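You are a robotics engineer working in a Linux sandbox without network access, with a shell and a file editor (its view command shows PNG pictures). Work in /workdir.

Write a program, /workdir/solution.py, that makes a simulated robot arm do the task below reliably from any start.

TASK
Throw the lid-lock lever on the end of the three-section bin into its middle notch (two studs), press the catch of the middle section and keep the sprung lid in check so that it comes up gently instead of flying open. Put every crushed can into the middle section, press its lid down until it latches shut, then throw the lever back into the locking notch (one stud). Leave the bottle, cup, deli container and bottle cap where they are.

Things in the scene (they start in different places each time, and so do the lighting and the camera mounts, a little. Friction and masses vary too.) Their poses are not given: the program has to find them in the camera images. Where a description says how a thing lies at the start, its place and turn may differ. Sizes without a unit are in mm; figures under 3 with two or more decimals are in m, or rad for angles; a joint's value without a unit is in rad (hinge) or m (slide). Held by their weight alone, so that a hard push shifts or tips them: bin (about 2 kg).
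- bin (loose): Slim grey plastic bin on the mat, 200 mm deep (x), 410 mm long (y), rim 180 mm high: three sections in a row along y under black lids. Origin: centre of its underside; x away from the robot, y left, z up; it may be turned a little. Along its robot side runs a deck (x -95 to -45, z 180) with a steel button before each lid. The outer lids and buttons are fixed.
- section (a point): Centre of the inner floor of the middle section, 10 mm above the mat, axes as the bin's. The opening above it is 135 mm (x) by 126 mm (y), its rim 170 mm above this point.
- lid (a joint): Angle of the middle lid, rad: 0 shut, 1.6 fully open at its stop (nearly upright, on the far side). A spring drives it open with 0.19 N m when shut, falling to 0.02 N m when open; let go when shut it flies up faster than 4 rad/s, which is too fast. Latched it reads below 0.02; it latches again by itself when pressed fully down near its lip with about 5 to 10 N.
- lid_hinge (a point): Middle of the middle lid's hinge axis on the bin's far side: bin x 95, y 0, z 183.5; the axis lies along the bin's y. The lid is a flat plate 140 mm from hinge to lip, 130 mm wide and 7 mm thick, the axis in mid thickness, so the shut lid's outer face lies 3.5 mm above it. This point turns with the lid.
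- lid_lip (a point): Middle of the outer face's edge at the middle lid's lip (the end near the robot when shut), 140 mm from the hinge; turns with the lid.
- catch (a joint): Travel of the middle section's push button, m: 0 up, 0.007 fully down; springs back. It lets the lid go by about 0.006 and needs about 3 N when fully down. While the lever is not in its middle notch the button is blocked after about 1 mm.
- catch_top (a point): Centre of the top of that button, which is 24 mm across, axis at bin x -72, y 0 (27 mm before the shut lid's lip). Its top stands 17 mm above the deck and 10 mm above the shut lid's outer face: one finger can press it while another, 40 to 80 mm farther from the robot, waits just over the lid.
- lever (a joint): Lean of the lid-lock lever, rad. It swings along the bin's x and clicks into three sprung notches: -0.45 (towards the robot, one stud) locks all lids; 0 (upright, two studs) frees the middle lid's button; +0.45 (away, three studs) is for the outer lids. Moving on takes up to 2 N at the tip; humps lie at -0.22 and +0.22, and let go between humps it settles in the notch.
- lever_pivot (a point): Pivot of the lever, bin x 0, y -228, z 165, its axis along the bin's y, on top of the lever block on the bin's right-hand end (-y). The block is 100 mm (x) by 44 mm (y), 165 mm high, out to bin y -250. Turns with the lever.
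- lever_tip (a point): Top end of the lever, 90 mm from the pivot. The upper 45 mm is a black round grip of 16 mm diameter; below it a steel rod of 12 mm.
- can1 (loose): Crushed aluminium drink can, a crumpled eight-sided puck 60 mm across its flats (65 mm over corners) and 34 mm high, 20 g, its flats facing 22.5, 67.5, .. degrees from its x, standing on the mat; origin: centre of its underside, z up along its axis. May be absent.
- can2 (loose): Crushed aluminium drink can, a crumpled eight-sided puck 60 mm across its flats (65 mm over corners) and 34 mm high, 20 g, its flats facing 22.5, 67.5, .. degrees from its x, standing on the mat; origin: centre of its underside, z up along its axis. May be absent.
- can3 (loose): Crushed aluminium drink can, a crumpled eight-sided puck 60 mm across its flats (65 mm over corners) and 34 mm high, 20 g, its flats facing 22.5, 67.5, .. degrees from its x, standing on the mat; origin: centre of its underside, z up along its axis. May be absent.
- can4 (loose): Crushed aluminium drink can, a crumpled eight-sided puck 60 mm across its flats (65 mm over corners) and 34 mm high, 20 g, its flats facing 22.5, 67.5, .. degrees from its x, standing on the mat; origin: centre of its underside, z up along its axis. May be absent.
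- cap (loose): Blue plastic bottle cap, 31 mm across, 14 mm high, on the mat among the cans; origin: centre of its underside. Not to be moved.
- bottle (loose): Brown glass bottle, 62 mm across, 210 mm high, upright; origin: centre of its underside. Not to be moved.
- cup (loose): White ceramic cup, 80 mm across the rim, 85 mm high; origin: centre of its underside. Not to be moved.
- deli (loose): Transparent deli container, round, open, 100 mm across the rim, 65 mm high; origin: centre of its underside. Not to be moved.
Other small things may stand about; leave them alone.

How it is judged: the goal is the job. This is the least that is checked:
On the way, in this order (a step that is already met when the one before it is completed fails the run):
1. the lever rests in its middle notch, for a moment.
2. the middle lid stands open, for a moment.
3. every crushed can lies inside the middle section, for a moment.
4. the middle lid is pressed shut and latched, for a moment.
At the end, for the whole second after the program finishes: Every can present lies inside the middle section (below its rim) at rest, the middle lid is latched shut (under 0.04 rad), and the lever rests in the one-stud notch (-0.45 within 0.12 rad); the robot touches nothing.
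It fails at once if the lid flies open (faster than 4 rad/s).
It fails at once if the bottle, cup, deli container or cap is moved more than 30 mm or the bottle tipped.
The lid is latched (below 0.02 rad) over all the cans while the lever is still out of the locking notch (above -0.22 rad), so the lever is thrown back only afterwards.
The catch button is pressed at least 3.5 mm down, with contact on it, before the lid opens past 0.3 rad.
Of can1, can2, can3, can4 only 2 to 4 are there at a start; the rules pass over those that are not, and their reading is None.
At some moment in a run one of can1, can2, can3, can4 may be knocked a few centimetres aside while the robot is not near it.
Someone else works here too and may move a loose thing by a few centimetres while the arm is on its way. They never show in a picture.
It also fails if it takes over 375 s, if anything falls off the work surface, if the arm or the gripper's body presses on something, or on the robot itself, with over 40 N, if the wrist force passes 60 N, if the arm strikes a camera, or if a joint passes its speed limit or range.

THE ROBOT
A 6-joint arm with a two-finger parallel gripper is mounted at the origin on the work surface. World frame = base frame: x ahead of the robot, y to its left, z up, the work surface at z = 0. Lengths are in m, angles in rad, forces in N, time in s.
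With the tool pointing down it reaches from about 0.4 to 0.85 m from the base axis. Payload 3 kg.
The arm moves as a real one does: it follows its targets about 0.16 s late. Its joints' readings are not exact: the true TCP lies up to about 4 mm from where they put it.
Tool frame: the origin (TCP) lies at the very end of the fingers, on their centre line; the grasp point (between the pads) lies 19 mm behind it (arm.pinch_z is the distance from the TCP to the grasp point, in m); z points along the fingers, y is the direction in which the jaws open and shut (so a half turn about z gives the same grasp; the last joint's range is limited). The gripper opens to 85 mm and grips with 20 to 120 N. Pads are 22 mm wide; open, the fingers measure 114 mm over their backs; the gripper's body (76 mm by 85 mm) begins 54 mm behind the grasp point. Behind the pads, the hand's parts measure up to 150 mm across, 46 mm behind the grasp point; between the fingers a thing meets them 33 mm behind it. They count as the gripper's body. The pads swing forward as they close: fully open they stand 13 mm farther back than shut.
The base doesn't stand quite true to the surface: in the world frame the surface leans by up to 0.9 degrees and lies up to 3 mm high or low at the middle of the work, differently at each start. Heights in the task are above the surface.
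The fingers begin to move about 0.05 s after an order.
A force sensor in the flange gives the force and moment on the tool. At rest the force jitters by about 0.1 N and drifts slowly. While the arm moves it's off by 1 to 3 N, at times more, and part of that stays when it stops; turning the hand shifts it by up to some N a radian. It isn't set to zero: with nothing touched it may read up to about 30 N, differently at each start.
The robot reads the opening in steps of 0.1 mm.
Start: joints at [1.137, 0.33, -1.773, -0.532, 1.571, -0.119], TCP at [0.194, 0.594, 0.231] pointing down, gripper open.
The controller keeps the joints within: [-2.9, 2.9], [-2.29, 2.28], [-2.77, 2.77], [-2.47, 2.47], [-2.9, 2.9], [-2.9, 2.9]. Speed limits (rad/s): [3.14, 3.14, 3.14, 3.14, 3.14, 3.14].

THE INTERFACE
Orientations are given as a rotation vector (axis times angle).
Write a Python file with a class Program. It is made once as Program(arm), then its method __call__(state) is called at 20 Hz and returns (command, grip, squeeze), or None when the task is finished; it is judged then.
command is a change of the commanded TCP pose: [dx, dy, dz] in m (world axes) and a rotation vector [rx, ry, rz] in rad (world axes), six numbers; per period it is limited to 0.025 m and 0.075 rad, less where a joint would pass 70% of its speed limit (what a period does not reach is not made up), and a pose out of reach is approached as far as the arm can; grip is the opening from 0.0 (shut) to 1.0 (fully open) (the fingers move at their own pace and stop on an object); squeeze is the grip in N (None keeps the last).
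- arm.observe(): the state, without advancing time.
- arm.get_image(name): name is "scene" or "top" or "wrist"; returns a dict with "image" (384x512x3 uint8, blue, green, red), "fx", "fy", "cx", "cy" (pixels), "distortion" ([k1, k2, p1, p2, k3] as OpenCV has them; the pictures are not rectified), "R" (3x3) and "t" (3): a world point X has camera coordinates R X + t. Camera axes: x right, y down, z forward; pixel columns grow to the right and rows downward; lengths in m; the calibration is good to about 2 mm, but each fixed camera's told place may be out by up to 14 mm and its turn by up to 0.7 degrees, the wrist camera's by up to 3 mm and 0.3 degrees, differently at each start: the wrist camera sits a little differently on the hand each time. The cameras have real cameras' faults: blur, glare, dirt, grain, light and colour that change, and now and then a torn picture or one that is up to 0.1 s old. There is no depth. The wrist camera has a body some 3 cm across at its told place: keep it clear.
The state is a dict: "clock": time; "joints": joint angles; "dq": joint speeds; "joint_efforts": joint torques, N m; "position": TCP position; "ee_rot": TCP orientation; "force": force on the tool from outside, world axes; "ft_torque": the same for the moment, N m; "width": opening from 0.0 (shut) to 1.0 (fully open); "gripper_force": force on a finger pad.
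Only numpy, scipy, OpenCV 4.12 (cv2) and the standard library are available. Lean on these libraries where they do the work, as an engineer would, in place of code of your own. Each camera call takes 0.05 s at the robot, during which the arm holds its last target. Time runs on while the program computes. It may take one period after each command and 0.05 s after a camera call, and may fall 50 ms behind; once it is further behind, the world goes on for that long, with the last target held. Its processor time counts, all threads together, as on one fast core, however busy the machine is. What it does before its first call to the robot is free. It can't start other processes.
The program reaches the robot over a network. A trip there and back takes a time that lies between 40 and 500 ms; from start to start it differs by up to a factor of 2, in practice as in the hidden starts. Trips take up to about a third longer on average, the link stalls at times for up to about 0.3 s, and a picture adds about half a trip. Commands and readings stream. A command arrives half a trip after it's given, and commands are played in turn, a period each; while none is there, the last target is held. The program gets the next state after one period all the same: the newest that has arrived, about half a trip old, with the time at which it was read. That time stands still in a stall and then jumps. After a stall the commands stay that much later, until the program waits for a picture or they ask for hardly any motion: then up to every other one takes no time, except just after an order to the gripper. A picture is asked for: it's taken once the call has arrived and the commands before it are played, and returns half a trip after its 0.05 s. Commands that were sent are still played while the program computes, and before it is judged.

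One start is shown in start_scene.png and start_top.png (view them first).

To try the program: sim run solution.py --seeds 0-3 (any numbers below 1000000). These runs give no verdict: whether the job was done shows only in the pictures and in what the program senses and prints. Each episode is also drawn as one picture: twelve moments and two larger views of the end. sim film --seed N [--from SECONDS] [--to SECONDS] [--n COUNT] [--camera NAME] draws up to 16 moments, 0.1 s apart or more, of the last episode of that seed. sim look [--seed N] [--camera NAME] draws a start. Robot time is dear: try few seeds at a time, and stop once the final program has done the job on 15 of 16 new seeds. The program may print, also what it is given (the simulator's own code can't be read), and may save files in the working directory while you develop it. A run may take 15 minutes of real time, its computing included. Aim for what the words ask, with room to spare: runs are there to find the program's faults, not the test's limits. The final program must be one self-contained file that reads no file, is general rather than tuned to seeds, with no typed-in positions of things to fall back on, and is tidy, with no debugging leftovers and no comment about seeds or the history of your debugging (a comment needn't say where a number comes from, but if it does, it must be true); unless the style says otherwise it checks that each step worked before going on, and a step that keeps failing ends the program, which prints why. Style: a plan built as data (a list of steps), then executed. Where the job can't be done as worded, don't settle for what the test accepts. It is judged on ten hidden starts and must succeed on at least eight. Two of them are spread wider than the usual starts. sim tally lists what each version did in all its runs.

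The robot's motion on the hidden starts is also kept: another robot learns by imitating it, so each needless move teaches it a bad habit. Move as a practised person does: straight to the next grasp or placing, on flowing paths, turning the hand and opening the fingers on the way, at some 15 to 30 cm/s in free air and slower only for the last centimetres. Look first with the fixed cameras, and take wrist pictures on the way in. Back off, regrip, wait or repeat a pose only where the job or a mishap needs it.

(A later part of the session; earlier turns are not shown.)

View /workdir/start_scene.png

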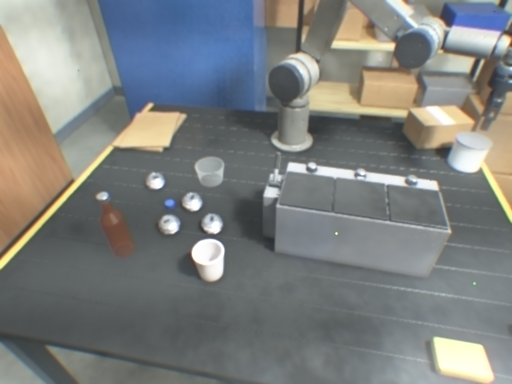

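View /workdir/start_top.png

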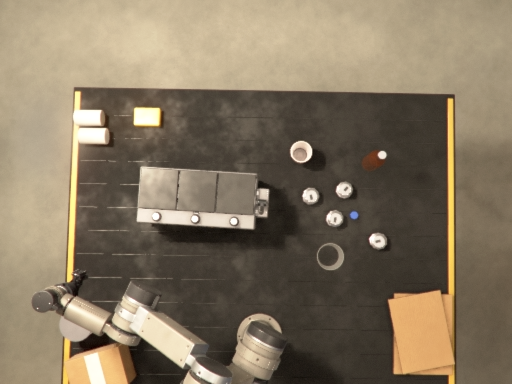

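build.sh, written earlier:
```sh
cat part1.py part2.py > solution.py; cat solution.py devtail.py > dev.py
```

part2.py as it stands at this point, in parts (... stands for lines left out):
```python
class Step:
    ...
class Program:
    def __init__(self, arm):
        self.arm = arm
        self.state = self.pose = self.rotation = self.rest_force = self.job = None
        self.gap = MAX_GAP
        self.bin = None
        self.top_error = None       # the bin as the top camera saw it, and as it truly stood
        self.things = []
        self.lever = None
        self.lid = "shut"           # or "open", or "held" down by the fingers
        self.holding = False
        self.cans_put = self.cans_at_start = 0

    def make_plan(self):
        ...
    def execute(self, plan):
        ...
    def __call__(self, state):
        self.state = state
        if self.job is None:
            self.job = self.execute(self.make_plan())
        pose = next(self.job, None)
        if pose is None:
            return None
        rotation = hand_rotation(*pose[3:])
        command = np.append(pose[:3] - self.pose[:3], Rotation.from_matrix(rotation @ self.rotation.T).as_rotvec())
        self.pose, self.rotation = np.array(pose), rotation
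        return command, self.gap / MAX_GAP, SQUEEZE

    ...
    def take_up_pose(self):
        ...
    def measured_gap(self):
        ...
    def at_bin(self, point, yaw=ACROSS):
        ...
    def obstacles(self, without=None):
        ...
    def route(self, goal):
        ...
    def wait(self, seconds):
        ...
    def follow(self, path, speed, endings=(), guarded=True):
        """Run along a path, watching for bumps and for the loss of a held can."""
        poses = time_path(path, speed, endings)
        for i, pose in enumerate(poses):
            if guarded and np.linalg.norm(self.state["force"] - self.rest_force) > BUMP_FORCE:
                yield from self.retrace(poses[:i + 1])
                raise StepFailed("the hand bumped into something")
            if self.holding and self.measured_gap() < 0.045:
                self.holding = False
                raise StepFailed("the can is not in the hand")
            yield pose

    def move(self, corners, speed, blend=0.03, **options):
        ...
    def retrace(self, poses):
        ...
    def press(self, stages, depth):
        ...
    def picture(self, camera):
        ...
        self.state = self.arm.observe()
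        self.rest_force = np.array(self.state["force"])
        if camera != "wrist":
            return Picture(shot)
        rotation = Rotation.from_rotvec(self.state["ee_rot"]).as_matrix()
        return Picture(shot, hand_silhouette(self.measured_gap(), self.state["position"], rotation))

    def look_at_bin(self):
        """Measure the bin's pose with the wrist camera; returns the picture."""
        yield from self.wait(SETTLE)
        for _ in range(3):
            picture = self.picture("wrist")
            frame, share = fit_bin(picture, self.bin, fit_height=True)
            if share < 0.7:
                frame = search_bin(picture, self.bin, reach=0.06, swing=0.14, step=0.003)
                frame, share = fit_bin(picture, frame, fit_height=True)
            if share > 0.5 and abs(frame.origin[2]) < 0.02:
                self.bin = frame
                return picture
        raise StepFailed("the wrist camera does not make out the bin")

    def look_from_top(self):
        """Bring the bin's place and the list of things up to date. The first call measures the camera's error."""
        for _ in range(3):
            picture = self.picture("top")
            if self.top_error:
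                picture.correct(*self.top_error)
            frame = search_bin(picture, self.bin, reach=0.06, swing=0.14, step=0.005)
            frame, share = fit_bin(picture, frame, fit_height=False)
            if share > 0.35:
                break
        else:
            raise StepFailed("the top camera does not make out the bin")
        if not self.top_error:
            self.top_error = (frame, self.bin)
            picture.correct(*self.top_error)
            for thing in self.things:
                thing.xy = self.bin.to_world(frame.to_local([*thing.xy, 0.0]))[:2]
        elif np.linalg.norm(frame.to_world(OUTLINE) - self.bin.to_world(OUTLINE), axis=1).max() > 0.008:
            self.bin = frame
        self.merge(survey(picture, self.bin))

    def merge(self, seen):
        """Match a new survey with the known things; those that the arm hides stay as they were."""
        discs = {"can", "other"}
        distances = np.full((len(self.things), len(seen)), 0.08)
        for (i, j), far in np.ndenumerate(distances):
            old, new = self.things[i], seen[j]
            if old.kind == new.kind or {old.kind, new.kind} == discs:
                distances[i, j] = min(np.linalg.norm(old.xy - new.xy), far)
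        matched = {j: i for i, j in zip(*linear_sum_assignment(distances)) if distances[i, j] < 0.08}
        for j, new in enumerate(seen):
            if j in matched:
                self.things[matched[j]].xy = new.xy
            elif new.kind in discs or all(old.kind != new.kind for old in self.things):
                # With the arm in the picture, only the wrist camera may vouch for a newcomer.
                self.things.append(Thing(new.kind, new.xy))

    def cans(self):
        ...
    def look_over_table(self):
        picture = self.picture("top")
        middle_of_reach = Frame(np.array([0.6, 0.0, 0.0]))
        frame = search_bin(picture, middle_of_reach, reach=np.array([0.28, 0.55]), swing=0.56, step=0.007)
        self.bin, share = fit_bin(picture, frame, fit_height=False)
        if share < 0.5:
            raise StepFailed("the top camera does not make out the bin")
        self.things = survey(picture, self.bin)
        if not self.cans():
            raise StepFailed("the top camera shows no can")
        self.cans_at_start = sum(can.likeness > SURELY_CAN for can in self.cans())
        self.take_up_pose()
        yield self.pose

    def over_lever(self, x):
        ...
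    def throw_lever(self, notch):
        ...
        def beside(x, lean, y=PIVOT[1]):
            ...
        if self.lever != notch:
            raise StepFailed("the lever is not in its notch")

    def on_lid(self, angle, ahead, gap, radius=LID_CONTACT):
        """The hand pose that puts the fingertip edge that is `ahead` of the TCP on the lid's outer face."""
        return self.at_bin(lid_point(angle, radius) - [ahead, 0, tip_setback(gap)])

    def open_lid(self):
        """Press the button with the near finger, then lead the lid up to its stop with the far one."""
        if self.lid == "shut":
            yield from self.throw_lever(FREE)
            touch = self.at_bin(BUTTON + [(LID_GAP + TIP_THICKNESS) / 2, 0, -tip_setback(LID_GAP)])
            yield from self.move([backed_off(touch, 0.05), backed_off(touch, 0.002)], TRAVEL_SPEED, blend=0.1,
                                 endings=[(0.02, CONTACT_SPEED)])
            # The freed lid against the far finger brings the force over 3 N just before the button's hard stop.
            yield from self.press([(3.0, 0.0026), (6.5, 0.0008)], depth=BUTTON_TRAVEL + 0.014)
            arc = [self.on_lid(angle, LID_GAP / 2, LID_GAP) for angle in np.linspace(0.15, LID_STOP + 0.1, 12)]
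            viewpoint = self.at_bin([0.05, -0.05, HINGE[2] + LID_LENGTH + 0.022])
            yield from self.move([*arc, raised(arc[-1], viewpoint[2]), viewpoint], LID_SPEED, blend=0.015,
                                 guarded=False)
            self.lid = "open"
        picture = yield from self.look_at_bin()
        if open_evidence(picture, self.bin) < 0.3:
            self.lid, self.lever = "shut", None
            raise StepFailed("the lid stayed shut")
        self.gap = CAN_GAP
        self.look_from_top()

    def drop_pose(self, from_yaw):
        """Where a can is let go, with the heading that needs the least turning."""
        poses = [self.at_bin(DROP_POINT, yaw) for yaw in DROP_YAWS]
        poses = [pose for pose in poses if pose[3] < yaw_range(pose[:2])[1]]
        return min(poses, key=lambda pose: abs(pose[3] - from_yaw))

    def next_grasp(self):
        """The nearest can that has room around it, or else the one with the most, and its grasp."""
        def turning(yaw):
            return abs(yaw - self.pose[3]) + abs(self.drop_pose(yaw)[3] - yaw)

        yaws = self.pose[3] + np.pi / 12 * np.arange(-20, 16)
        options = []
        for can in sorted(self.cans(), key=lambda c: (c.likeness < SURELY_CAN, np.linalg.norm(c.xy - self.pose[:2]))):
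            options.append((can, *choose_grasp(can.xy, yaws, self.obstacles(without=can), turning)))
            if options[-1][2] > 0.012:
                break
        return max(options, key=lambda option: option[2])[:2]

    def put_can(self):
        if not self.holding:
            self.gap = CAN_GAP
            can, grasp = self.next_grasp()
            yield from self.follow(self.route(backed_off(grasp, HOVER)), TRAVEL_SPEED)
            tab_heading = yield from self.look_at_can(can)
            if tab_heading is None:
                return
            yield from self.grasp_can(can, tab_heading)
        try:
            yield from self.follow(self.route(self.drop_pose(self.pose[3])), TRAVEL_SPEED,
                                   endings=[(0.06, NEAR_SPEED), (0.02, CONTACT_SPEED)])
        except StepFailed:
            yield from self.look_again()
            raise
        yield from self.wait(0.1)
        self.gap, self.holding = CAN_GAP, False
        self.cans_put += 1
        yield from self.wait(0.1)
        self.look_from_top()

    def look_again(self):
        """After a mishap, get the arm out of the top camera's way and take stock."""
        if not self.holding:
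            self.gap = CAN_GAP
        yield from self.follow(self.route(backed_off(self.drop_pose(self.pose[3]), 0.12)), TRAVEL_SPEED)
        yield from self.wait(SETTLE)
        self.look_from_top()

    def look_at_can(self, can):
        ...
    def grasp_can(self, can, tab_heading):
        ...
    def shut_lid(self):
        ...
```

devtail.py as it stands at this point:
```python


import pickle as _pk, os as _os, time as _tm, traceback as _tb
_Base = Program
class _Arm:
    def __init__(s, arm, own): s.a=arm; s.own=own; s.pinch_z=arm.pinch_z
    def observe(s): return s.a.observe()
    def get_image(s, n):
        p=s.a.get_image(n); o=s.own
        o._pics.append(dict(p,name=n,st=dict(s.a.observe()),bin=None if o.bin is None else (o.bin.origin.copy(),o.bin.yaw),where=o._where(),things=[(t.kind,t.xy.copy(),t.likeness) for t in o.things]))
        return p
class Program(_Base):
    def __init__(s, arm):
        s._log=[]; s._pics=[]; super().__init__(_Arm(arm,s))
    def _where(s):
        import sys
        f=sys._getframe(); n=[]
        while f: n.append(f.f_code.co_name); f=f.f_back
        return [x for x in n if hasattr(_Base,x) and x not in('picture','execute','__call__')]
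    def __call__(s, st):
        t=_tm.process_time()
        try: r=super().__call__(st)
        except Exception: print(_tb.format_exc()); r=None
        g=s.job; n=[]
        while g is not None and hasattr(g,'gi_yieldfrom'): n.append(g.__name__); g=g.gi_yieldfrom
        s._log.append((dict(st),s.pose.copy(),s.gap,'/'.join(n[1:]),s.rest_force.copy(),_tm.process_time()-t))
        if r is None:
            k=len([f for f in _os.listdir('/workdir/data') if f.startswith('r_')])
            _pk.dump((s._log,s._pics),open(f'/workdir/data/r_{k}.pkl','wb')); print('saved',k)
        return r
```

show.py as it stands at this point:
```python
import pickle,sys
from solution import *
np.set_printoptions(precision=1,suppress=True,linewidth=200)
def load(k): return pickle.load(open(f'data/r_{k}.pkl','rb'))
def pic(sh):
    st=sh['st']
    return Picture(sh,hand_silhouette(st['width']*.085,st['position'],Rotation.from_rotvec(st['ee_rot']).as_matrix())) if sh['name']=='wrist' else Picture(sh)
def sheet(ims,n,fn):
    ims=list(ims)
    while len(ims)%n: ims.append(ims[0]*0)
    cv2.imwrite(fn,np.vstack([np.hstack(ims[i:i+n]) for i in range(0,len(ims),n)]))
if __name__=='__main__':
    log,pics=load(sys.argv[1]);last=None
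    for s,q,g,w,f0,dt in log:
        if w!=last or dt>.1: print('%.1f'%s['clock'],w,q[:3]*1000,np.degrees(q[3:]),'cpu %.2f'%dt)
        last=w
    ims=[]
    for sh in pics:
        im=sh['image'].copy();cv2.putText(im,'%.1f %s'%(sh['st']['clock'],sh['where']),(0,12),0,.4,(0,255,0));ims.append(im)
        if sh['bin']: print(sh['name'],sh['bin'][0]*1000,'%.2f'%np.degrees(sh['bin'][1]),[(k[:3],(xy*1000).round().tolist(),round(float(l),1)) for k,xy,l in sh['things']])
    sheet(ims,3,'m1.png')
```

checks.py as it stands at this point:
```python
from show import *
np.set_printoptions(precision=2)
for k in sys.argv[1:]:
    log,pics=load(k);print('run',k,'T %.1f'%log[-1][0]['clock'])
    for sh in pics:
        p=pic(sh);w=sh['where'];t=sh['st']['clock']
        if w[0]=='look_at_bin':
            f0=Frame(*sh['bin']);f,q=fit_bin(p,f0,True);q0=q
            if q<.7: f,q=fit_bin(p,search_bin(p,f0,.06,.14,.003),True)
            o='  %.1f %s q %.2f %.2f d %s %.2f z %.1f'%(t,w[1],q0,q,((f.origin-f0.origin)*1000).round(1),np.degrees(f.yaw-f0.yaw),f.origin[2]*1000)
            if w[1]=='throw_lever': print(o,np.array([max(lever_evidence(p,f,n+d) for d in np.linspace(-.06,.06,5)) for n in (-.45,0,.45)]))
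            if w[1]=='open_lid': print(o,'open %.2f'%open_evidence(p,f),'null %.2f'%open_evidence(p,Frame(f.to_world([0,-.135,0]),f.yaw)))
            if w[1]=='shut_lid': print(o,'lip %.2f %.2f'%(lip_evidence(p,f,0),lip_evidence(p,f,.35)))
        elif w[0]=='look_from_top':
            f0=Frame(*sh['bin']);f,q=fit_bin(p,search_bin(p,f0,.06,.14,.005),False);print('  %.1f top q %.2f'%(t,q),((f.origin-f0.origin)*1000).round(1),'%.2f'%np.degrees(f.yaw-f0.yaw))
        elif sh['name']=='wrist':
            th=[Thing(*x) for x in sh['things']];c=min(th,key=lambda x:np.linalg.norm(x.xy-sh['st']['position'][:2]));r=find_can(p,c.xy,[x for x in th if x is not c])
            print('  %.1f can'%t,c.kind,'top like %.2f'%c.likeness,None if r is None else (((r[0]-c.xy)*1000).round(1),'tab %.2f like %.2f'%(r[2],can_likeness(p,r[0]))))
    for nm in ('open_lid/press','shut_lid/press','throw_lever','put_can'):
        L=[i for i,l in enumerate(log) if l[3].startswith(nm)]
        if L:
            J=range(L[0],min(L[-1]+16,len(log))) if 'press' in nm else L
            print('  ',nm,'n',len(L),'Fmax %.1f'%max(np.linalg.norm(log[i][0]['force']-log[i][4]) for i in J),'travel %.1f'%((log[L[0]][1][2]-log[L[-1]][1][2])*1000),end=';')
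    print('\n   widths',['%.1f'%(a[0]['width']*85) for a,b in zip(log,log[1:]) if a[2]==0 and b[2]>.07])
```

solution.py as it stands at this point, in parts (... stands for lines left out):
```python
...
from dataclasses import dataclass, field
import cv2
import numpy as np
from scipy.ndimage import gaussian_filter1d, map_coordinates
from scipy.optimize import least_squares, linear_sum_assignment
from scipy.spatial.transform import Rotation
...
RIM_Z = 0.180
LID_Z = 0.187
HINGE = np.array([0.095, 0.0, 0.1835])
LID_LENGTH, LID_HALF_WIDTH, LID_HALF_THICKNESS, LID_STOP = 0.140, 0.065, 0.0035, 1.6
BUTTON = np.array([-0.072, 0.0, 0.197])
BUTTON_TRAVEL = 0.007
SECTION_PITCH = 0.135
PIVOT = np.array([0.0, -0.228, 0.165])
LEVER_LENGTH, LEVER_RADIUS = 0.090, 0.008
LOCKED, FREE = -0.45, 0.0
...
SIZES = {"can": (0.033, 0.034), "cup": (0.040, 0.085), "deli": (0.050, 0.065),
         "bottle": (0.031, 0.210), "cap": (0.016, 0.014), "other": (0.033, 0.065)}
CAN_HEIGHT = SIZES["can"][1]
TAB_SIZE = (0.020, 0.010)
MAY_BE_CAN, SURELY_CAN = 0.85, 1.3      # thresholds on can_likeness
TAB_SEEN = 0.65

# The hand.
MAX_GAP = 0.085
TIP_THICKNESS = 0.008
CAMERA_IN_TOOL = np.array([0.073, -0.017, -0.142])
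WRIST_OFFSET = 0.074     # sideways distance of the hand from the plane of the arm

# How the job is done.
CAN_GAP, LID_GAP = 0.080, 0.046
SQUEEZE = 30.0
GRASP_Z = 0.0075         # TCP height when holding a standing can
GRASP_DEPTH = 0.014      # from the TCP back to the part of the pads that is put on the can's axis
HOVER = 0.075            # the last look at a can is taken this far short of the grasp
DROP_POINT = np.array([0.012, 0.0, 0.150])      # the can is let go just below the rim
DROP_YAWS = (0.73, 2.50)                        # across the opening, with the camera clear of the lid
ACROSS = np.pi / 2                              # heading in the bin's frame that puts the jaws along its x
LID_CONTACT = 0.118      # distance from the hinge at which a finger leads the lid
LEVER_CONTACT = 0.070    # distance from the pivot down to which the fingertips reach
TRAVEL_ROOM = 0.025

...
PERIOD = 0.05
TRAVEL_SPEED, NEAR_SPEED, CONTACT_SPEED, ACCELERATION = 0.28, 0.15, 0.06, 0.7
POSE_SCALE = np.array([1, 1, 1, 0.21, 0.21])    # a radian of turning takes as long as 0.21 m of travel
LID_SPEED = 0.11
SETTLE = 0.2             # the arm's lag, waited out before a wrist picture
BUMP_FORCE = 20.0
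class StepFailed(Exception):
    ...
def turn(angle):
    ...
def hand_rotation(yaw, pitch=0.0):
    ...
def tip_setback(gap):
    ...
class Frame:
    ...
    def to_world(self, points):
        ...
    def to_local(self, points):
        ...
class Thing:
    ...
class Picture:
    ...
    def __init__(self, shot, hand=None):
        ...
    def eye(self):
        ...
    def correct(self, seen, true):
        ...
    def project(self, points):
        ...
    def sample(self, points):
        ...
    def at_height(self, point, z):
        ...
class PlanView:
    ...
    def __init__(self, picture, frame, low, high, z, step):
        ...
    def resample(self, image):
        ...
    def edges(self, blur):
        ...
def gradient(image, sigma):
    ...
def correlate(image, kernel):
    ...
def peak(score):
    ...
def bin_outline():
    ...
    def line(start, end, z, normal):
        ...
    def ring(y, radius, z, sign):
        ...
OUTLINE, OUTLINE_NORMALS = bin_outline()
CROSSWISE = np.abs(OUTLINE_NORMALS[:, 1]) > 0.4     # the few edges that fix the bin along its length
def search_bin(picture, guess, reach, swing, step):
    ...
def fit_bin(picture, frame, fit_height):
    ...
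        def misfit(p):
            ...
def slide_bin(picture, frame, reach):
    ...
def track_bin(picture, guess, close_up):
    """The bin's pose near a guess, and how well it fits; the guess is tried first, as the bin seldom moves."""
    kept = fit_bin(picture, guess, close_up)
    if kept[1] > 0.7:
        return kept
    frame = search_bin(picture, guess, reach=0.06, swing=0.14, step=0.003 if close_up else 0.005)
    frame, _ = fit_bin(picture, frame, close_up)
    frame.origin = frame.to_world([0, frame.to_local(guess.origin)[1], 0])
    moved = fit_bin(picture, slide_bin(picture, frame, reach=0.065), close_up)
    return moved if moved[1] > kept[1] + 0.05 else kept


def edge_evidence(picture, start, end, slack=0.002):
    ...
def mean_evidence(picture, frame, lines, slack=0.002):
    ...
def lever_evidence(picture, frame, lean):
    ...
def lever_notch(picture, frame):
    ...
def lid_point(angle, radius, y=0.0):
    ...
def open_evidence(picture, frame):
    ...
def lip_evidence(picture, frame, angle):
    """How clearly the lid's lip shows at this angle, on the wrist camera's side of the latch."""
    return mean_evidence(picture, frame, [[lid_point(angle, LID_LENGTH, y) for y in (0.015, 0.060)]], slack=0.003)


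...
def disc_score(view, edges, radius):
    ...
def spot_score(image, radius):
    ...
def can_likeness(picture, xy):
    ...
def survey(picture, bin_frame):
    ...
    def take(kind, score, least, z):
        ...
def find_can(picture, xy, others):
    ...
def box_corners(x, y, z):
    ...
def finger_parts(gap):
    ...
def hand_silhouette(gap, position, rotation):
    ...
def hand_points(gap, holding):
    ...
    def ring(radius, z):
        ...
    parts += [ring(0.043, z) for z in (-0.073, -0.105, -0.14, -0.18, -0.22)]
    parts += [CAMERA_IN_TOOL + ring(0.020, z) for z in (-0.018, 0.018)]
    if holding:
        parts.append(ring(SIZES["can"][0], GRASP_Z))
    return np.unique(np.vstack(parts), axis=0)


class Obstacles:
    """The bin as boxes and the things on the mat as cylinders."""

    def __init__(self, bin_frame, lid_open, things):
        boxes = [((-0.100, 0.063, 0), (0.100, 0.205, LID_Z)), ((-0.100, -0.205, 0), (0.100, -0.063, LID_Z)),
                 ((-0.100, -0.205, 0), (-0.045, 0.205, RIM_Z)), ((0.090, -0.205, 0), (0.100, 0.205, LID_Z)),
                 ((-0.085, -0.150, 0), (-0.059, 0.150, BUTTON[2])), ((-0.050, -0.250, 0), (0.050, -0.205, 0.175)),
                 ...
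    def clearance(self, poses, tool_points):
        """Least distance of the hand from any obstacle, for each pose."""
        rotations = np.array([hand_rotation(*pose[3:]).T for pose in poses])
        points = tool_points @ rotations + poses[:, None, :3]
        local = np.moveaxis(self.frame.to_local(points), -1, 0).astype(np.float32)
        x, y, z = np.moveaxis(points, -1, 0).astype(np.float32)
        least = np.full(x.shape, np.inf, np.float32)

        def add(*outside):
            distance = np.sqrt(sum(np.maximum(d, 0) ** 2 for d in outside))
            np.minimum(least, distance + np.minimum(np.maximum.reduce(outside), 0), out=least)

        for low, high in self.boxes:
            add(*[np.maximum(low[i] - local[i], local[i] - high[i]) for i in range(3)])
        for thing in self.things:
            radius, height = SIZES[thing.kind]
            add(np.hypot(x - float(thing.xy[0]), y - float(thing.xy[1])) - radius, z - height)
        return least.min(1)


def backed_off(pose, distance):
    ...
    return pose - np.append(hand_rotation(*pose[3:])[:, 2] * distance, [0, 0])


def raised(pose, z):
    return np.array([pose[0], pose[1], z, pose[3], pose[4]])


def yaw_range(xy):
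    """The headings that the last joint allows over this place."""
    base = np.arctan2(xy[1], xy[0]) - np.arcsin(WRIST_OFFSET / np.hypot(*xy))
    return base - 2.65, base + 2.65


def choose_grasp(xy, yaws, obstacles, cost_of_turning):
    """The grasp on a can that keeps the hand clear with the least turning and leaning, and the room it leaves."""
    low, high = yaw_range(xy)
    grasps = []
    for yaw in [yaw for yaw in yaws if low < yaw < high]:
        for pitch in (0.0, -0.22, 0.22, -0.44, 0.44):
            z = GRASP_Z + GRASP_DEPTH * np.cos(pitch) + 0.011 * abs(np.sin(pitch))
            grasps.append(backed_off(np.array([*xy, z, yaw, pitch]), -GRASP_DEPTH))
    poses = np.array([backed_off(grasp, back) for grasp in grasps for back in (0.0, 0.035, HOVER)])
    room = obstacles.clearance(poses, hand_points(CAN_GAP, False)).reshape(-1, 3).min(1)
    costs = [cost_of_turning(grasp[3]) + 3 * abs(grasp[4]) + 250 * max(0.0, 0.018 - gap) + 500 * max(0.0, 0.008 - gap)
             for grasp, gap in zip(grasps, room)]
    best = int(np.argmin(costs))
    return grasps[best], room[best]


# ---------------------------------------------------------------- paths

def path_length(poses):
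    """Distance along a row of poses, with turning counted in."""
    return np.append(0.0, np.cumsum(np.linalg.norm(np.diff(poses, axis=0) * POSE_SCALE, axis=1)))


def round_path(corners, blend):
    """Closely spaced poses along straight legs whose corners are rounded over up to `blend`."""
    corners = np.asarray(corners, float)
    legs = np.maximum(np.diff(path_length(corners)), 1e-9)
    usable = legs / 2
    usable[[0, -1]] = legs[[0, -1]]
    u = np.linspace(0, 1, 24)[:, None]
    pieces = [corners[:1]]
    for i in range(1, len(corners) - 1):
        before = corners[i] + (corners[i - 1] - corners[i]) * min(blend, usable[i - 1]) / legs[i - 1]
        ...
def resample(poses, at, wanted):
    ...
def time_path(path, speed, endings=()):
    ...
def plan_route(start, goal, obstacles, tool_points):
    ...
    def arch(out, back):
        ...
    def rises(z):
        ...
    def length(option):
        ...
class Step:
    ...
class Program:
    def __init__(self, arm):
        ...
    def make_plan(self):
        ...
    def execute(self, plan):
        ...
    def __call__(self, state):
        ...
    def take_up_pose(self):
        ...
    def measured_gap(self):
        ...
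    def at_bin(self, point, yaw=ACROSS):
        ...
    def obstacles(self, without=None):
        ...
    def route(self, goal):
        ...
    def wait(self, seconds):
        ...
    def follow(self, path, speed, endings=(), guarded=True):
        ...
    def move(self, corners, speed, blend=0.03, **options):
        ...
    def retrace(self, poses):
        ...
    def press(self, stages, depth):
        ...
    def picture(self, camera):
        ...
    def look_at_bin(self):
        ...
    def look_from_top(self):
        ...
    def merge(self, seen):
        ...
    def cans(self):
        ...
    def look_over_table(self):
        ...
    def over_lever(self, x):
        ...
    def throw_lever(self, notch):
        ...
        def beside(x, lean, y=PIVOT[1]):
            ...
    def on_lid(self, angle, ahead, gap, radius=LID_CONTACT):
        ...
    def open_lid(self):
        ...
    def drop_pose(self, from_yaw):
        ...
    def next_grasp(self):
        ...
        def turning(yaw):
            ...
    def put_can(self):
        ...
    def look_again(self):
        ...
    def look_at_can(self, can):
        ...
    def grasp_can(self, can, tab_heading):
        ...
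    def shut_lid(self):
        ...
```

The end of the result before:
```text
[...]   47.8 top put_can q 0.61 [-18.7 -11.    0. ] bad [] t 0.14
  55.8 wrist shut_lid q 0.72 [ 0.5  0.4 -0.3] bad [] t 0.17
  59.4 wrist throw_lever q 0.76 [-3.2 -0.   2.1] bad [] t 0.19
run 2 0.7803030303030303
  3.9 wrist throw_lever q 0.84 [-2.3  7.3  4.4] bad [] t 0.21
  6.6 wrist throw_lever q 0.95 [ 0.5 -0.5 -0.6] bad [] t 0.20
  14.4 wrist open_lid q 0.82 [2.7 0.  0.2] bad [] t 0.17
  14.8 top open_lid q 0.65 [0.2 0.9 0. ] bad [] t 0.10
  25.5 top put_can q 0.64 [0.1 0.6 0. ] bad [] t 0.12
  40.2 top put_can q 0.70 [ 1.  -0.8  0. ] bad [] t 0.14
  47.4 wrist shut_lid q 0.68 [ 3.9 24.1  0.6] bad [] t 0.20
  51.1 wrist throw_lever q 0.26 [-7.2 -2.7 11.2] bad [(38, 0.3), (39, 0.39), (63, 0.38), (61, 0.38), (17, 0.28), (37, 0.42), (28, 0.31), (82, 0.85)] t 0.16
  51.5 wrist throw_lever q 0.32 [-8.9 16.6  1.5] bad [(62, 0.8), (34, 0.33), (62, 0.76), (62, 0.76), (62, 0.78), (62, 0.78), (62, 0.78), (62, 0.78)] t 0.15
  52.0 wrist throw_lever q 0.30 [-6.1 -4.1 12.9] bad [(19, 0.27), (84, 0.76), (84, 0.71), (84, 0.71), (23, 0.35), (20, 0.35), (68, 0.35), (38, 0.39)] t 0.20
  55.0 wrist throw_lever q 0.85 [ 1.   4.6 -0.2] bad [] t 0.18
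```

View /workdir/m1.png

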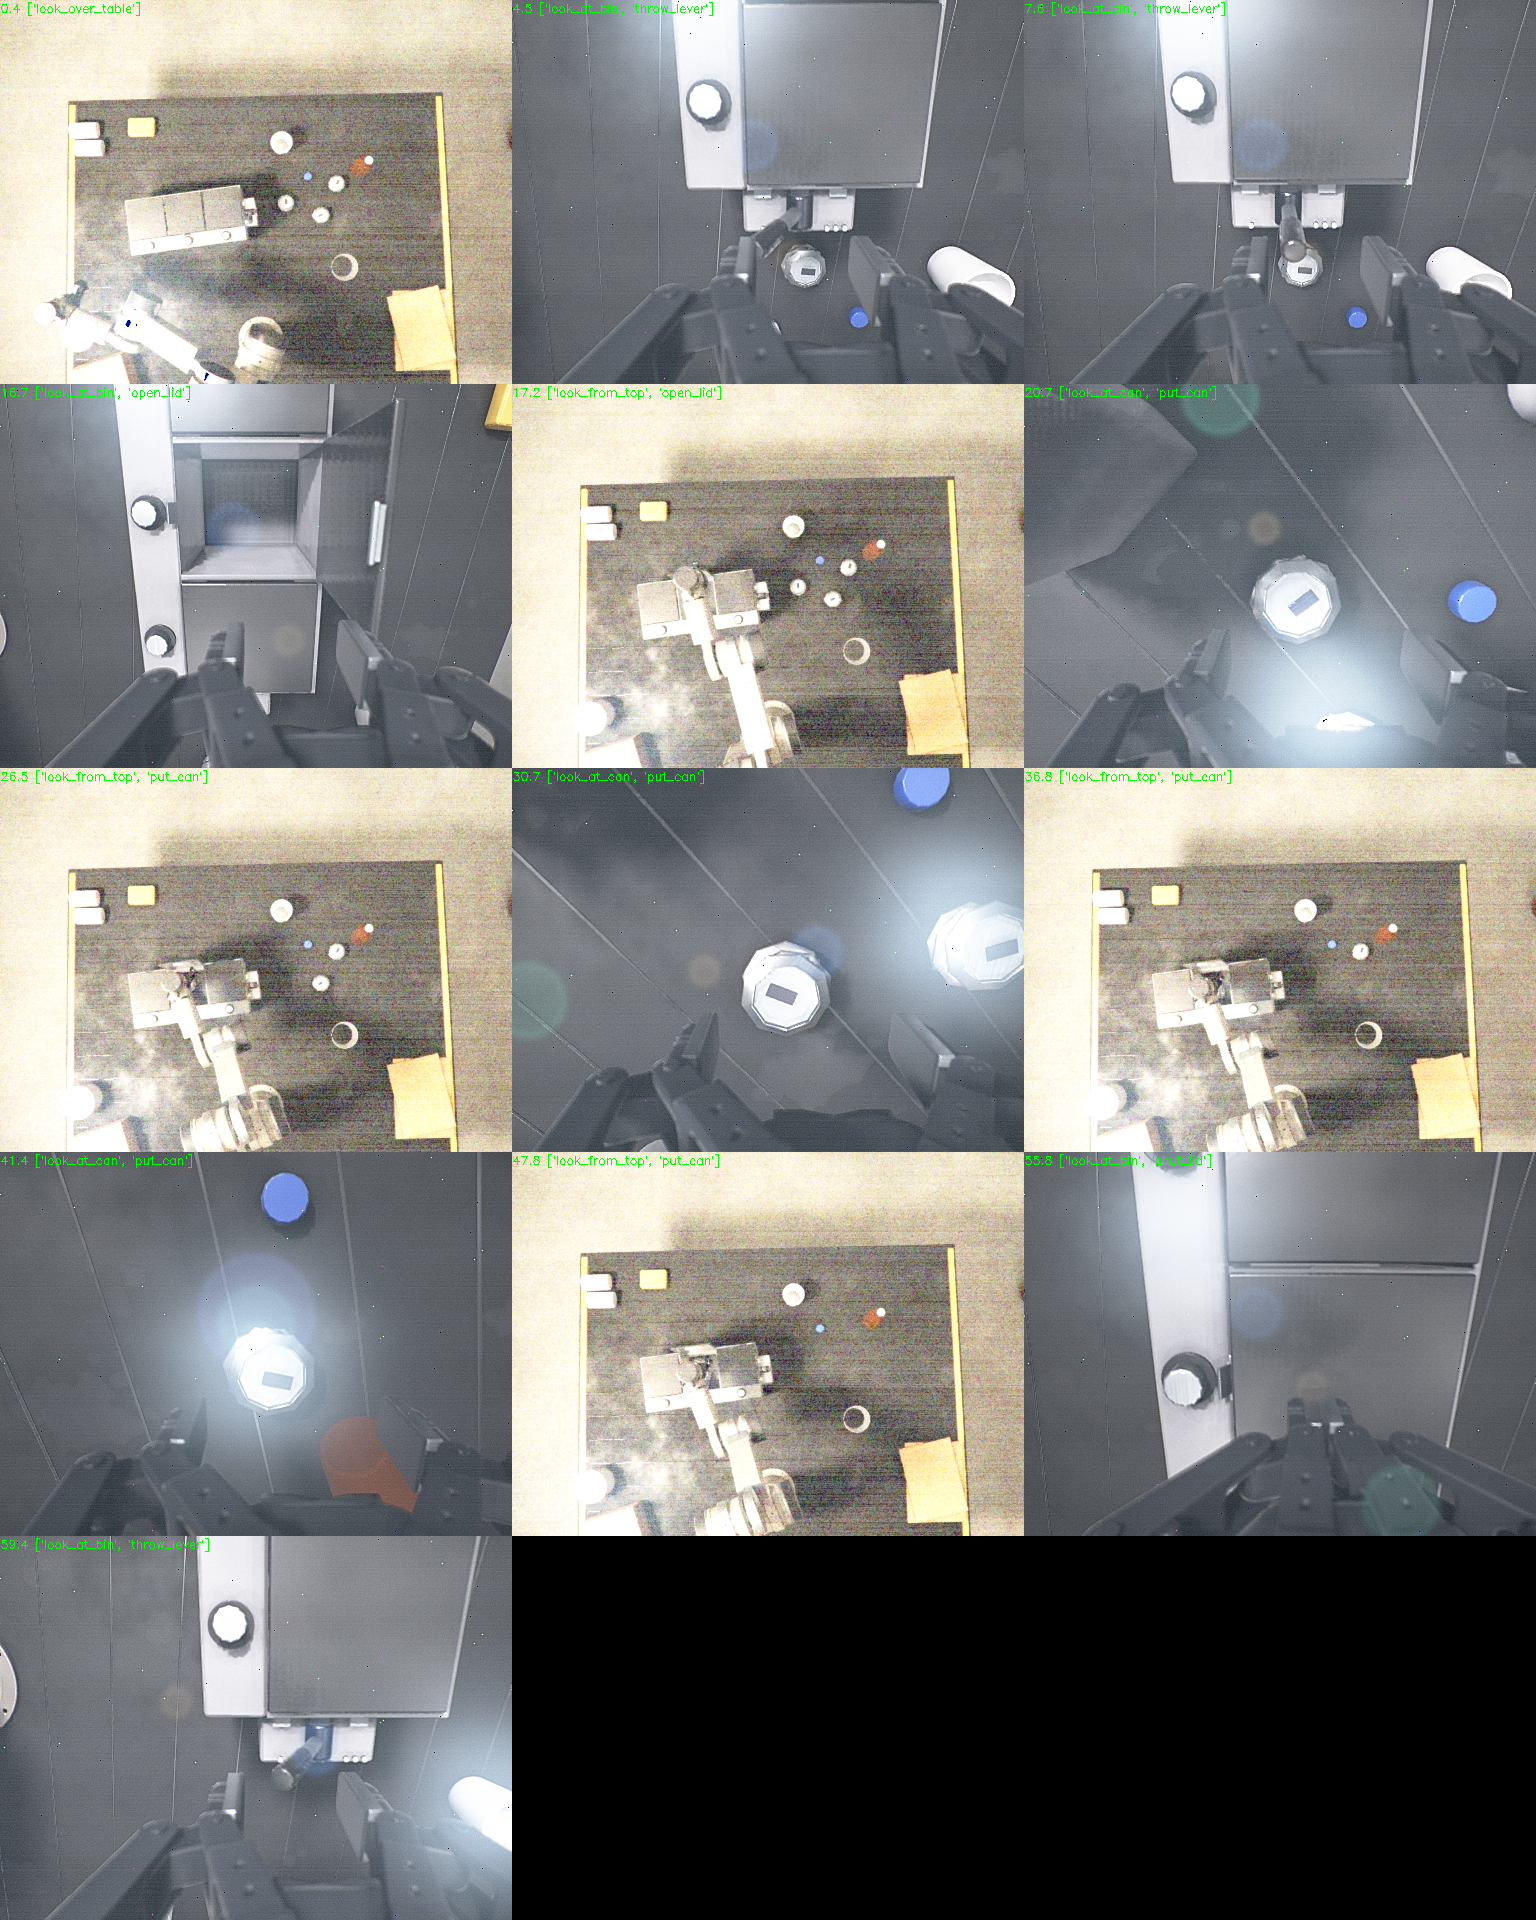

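```bash
cd /workdir; python3 - <<'E'
s=open('part1.py').read()
def rep(a,b):
    global s
    assert a in s,a
    s=s.replace(a,b)
rep("for y in (0.015, 0.060)]], slack=0.003)","for y in (0.035, 0.063)]], slack=0.003)")
rep("reach=0.06, swing=0.14, step=0.003 if","reach=0.07, swing=0.14, step=0.003 if")
rep("reach=0.065), close_up)","reach=0.07), close_up)")
rep("# The hand.","# The arm and the hand.")
rep("WRIST_OFFSET = 0.074     # sideways distance of the hand from the plane of the arm\n","""WRIST_OFFSET = 0.074     # sideways distance of the hand from the plane of the arm
TOOL_LENGTH = 0.30       # from the TCP back to the wrist link
WRIST_LINK = 0.235       # from there to the end of the forearm
SHOULDER_Z = TOOL_LENGTH + 0.051
SPANS = (0.16, 0.60)     # distances from shoulder to forearm's end that leave the elbow room to move
""")
rep("DROP_POINT = np.array([0.012, 0.0, 0.150])      # the can is let go just below the rim","DROP_POINT = np.array([0.010, 0.0, 0.190])      # the can is in the opening, the fingers still above the lids")
rep("SQUEEZE = 30.0","SQUEEZE = 25.0")
a=s.index("def yaw_range");b=s.index("def choose_grasp")
s=s[:a]+s[b:]
rep('''class Obstacles:''','''def arm_posture(pose):
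    """The base joint's angle, and both ends of the wrist link, for a hand pose."""
    fingers = hand_rotation(*pose[3:])[:, 2]
    wrist = pose[:3] - TOOL_LENGTH * fingers
    base = np.arctan2(wrist[1], wrist[0]) - np.arcsin(WRIST_OFFSET / np.hypot(*wrist[:2]))
    link = np.cross(fingers, turn(base)[:, 1])
    return base, wrist, wrist - WRIST_LINK * link / np.linalg.norm(link)


def arm_span(pose):
    base, _, forearm_end = arm_posture(pose)
    return np.hypot(forearm_end @ turn(base)[:, 0], forearm_end[2] - SHOULDER_Z)


def yaw_in_range(pose):
    """Whether the last joint allows this heading."""
    return abs(pose[3] - arm_posture(pose)[0]) < 2.65


def reach_lean(pose):
    """A rotation that leans the hand back towards the base where the elbow would have to stretch out."""
    sideways = turn(arm_posture(pose)[0])[:, 1]
    return Rotation.from_rotvec(-1.6 * max(0.0, arm_span(pose) - SPANS[1]) * sideways).as_matrix()


def wrist_points(pose):
    """Points along the underside of the wrist link and the joint at its root."""
    base, wrist, forearm_end = arm_posture(pose)
    along_and_aside = np.array([(a, b) for a in (0.0, 0.25, 0.5, 0.75, 1.0) for b in (-0.03, 0.03)]
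                               + [(1.0, -0.08), (1.0, -0.13)])
    return wrist + along_and_aside @ [forearm_end - wrist, turn(base)[:, 1]] - [0, 0, 0.05]


class Obstacles:''')
rep('''        points = tool_points @ rotations + poses[:, None, :3]
''','''        points = np.hstack([tool_points @ rotations + poses[:, None, :3], [wrist_points(pose) for pose in poses]])
''')
rep('"""Least distance of the hand from any obstacle','"""Least distance of the hand and wrist from any obstacle')
a=s.index("def choose_grasp");b=s.index("# ---------------------------------------------------------------- paths")
s=s[:a]+'''def choose_grasp(xy, yaws, obstacles, cost_of_turning):
    """The grasp on a can that keeps the hand clear with the least turning and leaning, and the room it leaves."""
    grasps = []
    for yaw in yaws:
        for pitch in (0.0, -0.22, 0.22, -0.44, 0.44):
            z = GRASP_Z + GRASP_DEPTH * np.cos(pitch) + 0.011 * abs(np.sin(pitch))
            grasps.append(backed_off(np.array([*xy, z, yaw, pitch]), -GRASP_DEPTH))
    efforts = [cost_of_turning(grasp[3]) + 3 * abs(grasp[4]) for grasp in grasps]
    points = hand_points(CAN_GAP, False)
    best, least_cost = None, np.inf
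    for i in np.argsort(efforts):
        if efforts[i] >= least_cost:
            break
        way_in = np.array([backed_off(grasps[i], back) for back in (0.0, 0.035, HOVER)])
        spans = [arm_span(pose) for pose in way_in]
        if not yaw_in_range(grasps[i]) or min(spans) < SPANS[0] - 0.015 or max(spans) > SPANS[1] + 0.04:
            continue
        room = obstacles.clearance(way_in, points).min()
        cost = (efforts[i] + 250 * max(0.0, 0.018 - room) + 500 * max(0.0, 0.008 - room)
                + 100 * max(0.0, SPANS[0] - min(spans), max(spans) - SPANS[1]))
        if cost < least_cost:
            best, least_cost = (grasps[i], room), cost
    if best is None:
        raise StepFailed("the can is out of reach")
    return best


'''+s[b:]
open('part1.py','w').write(s)

s=open('part2.py').read()
rep("rotation = hand_rotation(*pose[3:])\n        command","rotation = reach_lean(pose) @ hand_rotation(*pose[3:])\n        command")
rep("        self.top_error = None       # the bin as the top camera saw it, and as it truly stood\n","        self.bin_from_top = None    # as the top camera first saw it\n        self.top_error = None       # the bin as the top camera saw it, and as it truly stood\n")
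a=s.index("    def look_at_bin");b=s.index("    def merge")
s=s[:a]+'''    def look_at_bin(self):
        """Measure the bin's pose with the wrist camera; returns the picture."""
        yield from self.wait(SETTLE)
        for _ in range(3):
            picture = self.picture("wrist")
            frame, share = track_bin(picture, self.bin, close_up=True)
            if share > 0.5 and abs(frame.origin[2]) < 0.02:
                self.bin = frame
                return picture
        raise StepFailed("the wrist camera does not make out the bin")

    def look_from_top(self):
        """See whether the bin has been moved; returns the picture. The first call measures the camera's error."""
        for _ in range(3):
            picture = self.picture("top")
            if self.top_error:
                picture.correct(*self.top_error)
            frame, share = track_bin(picture, self.bin if self.top_error else self.bin_from_top, close_up=False)
            if share > 0.35:
                break
        else:
            raise StepFailed("the top camera does not make out the bin")
        if not self.top_error:
            self.top_error = (frame, self.bin)
            picture.correct(*self.top_error)
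            for thing in self.things:
                thing.xy = self.bin.to_world(frame.to_local([*thing.xy, 0.0]))[:2]
        elif np.linalg.norm(frame.to_world(OUTLINE) - self.bin.to_world(OUTLINE), axis=1).max() > 0.008:
            self.bin = frame
        return picture

'''+s[b:]
rep('''    def merge(self, seen):
        """Match a new survey with the known things; those that the arm hides stay as they were."""
''','''    def update_things(self, picture):
        """Match a new survey with the known things; those that the arm hides stay as they were."""
        seen = survey(picture, self.bin)
''')
rep('''        self.things = survey(picture, self.bin)
        if not''','''        self.bin_from_top, self.things = self.bin, survey(picture, self.bin)
        if not''')
rep("        if share < 0.5:\n            raise StepFailed(\"the top","        if share < 0.4:\n            raise StepFailed(\"the top")
rep('''            touch = self.at_bin(BUTTON + [(LID_GAP + TIP_THICKNESS) / 2, 0, -tip_setback(LID_GAP)])
            yield from self.move([backed_off(touch, 0.05), backed_off(touch, 0.002)], TRAVEL_SPEED, blend=0.1,
                                 endings=[(0.02, CONTACT_SPEED)])
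''','''            yield from self.move([self.over_button(0.05), self.over_button(0.022)], TRAVEL_SPEED, blend=0.1)
            yield from self.look_at_bin()
            yield from self.move([self.over_button(0.014), self.over_button(0.001)], CONTACT_SPEED, blend=0.008)
''')
rep('''    def open_lid(self):''','''    def over_button(self, height):
        """The hand pose with the near fingertip this far above the button."""
        return self.at_bin(BUTTON + [(LID_GAP + TIP_THICKNESS) / 2, 0, height - tip_setback(LID_GAP)])

    def open_lid(self):''')
rep("< 0.3:\n            self.lid, self.lever","< 0.45:\n            self.lid, self.lever")
rep("""        self.gap = CAN_GAP
        self.look_from_top()
""","""        self.update_things(self.look_from_top())
""")
rep('''        poses = [pose for pose in poses if pose[3] < yaw_range(pose[:2])[1]]
        return min(poses, key''','''        return min(filter(yaw_in_range, poses), key''')
rep('''        def turning(yaw):
            return abs(yaw - self.pose[3]) + abs(self.drop_pose(yaw)[3] - yaw)

''','''        drop_yaws = [self.drop_pose(yaw)[3] for yaw in (-np.pi, np.pi)]

        def turning(yaw):
            return abs(yaw - self.pose[3]) + min(abs(yaw - drop_yaw) for drop_yaw in drop_yaws)

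''')
a=s.index("        try:\n            yield from self.follow(self.route(self.drop_pose");b=s.index("    def look_again")
s=s[:a]+'''        try:
            yield from self.follow(self.route(self.drop_pose(self.pose[3])), TRAVEL_SPEED, [(0.025, 0.1)])
        except StepFailed:
            yield from self.look_again()
            raise
        picture = self.look_from_top()
        drop = self.drop_pose(self.pose[3])
        if np.linalg.norm(drop[:2] - self.pose[:2]) > 0.005:
            yield from self.move([drop], CONTACT_SPEED)
            yield from self.wait(SETTLE)
        if self.measured_gap() < HELD_GAP:
            self.holding = False
            self.update_things(picture)
            raise StepFailed("the can is not in the hand")
        self.gap, self.holding = CAN_GAP, False
        self.cans_put += 1
        yield from self.wait(0.1)
        self.update_things(picture)

'''+s[b:]
rep("self.measured_gap() < 0.045","self.measured_gap() < HELD_GAP")
rep('''        yield from self.wait(SETTLE)
        self.look_from_top()
''','''        self.update_things(self.look_from_top())
''')
open('part2.py','w').write(s)
s=open('part1.py').read()
rep("SQUEEZE = 25.0","SQUEEZE = 25.0\nHELD_GAP = 0.045         # fingers that close further than this hold no can")
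open('part1.py','w').write(s)

s=open('devtail.py').read()
rep("s._log=[]; s._pics=[];","s._k=len([f for f in _os.listdir('/workdir/data') if f.startswith('r_')]); s._f=open(f'/workdir/data/r_{s._k}.pkl','wb',buffering=0); print('log',s._k); s._log=_L(s._f,0); s._pics=_L(s._f,1);")
rep("class _Arm:","class _L:\n    def __init__(s,f,t): s.f=f; s.t=t\n    def append(s,x): s.f.write(_pk.dumps((s.t,x)))\nclass _Arm:")
a=s.index("        if r is None:");s=s[:a]+"        return r\n"
open('devtail.py','w').write(s)
s=open('show.py').read()
rep("def load(k): return pickle.load(open(f'data/r_{k}.pkl','rb'))","""def load(k):
    f=open(f'data/r_{k}.pkl','rb');o=([],[])
    if int(k)<3: return pickle.load(f)
    try:
        while 1: t,x=pickle.load(f);o[t].append(x)
    except Exception: return o""")
open('show.py','w').write(s)
E
cat > faults.py <<'E'

_Dev = Program
class Program(_Dev):
    done=set()
    def once(s,k):
        if k in s.done: return False
        s.done.add(k); return True
    def move(s, corners, speed, blend=0.03, **o):
        if blend==0.01 and s.once('lever'):
            corners=[corners[0],corners[0]+(corners[1]-corners[0])*.35]
        yield from super().move(corners,speed,blend,**o)
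    def press(s, stages, depth):
        if s.once(len(stages)):
            if len(stages)==2: yield from s.move([s.over_button(.005)],.05)
            return
        yield from super().press(stages,depth)
    def on_lid(s, angle, ahead, gap, radius=LID_CONTACT):
        if gap==0 and 1 not in s.done: angle=max(angle,.14)
        return super().on_lid(angle,ahead,gap,radius)
    def grasp_can(s, can, th):
        if s.once('grasp'):
            s.gap=0; yield from s.wait(.3); s.things.remove(can); s.holding=True; return
        yield from super().grasp_can(can,th)
    def look_over_table(s):
        yield from super().look_over_table()
        for t in s.things:
            if t.kind=='other': t.kind='can'; t.likeness=1.0
_cg=choose_grasp
def choose_grasp(xy,yaws,ob,cost):
    g,r=_cg(xy,yaws,ob,cost)
    if xy[1]<-.15: g=g.copy(); g[4]=.22
    return g,r
E
sh build.sh; cat dev.py faults.py > devf.py; python3 - <<'E'
s=open('checks.py').read()
a=s.index("            f0=Frame(*sh['bin']);f,q=fit_bin(p,f0,True)");b=s.index("            o='")
s=s[:a]+"            f0=Frame(*sh['bin']);q0=fit_bin(p,f0,True)[1];f,q=track_bin(p,f0,True)\n"+s[b:]
s=s.replace("f,q=fit_bin(p,search_bin(p,f0,.06,.14,.005),False)","f,q=track_bin(p,f0,False)")
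open('checks.py','w').write(s)
E
sim run devf.py --seeds 2; python3 checks.py 3;  python3 show.py 3 | grep -v "^wrist\|^top"
```

View /workdir/m1.png

```text
seed 2: stopped at 11.19 s: the force at the wrist passed 60 N (11.19 s, 0.51 s of it while the program computed)
  peaks (forces smoothed over 0.04 s; joint_speed as a share of its limit): {'wrist_N': 64.04, 'joint_speed': 0.23}
  printed:
    log 3
    Trying again to throw the lever into the middle notch: the lever is not in its notch
    Trying again to throw the lever into the middle notch: the lever is not in its notch
seed 2 drawn, picture: /workdir/pics/film_7_2.png
1 run
run 3 T 11.0
  4.2 throw_lever q 0.31 0.86 d [-14.4  -9.1   1. ] 0.35 z 1.0 [0.79 0.48 0.45]
  7.1 throw_lever q 0.81 0.81 d [-0.6  0.2 -0.7] 0.30 z 0.3 [0.28 0.38 0.43]
  10.1 throw_lever q 0.78 0.78 d [-0.1 -0.2  0.4] -0.34 z 0.7 [0.58 0.41 0.44]
   throw_lever n 176 Fmax 7.9 travel 3.1;
   widths []
0.0 look_over_table/look_over_table [193.4 594.1 230.7] [72.  0.] cpu 0.84
0.7 throw_lever/move/move/follow [193.4 594.  231. ] [72.  0.] cpu 0.00
3.6 throw_lever/look_at_bin/wait [521.1  48.5 285. ] [89.1  0. ] cpu 0.00
3.8 throw_lever/move/move/follow [521.   48.4 284.7] [89.1  0. ] cpu 0.25
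6.5 throw_lever/look_at_bin/wait [541.3  38.9 286. ] [89.5  0. ] cpu 0.00
6.7 throw_lever/move/move/follow [541.4  38.9 285.7] [89.5  0. ] cpu 0.07
9.3 throw_lever/look_at_bin/wait [525.4  39.2 285.3] [89.8  0. ] cpu 0.00
9.5 throw_lever/move/move/follow [525.2  39.1 285. ] [89.8  0. ] cpu 0.05
```

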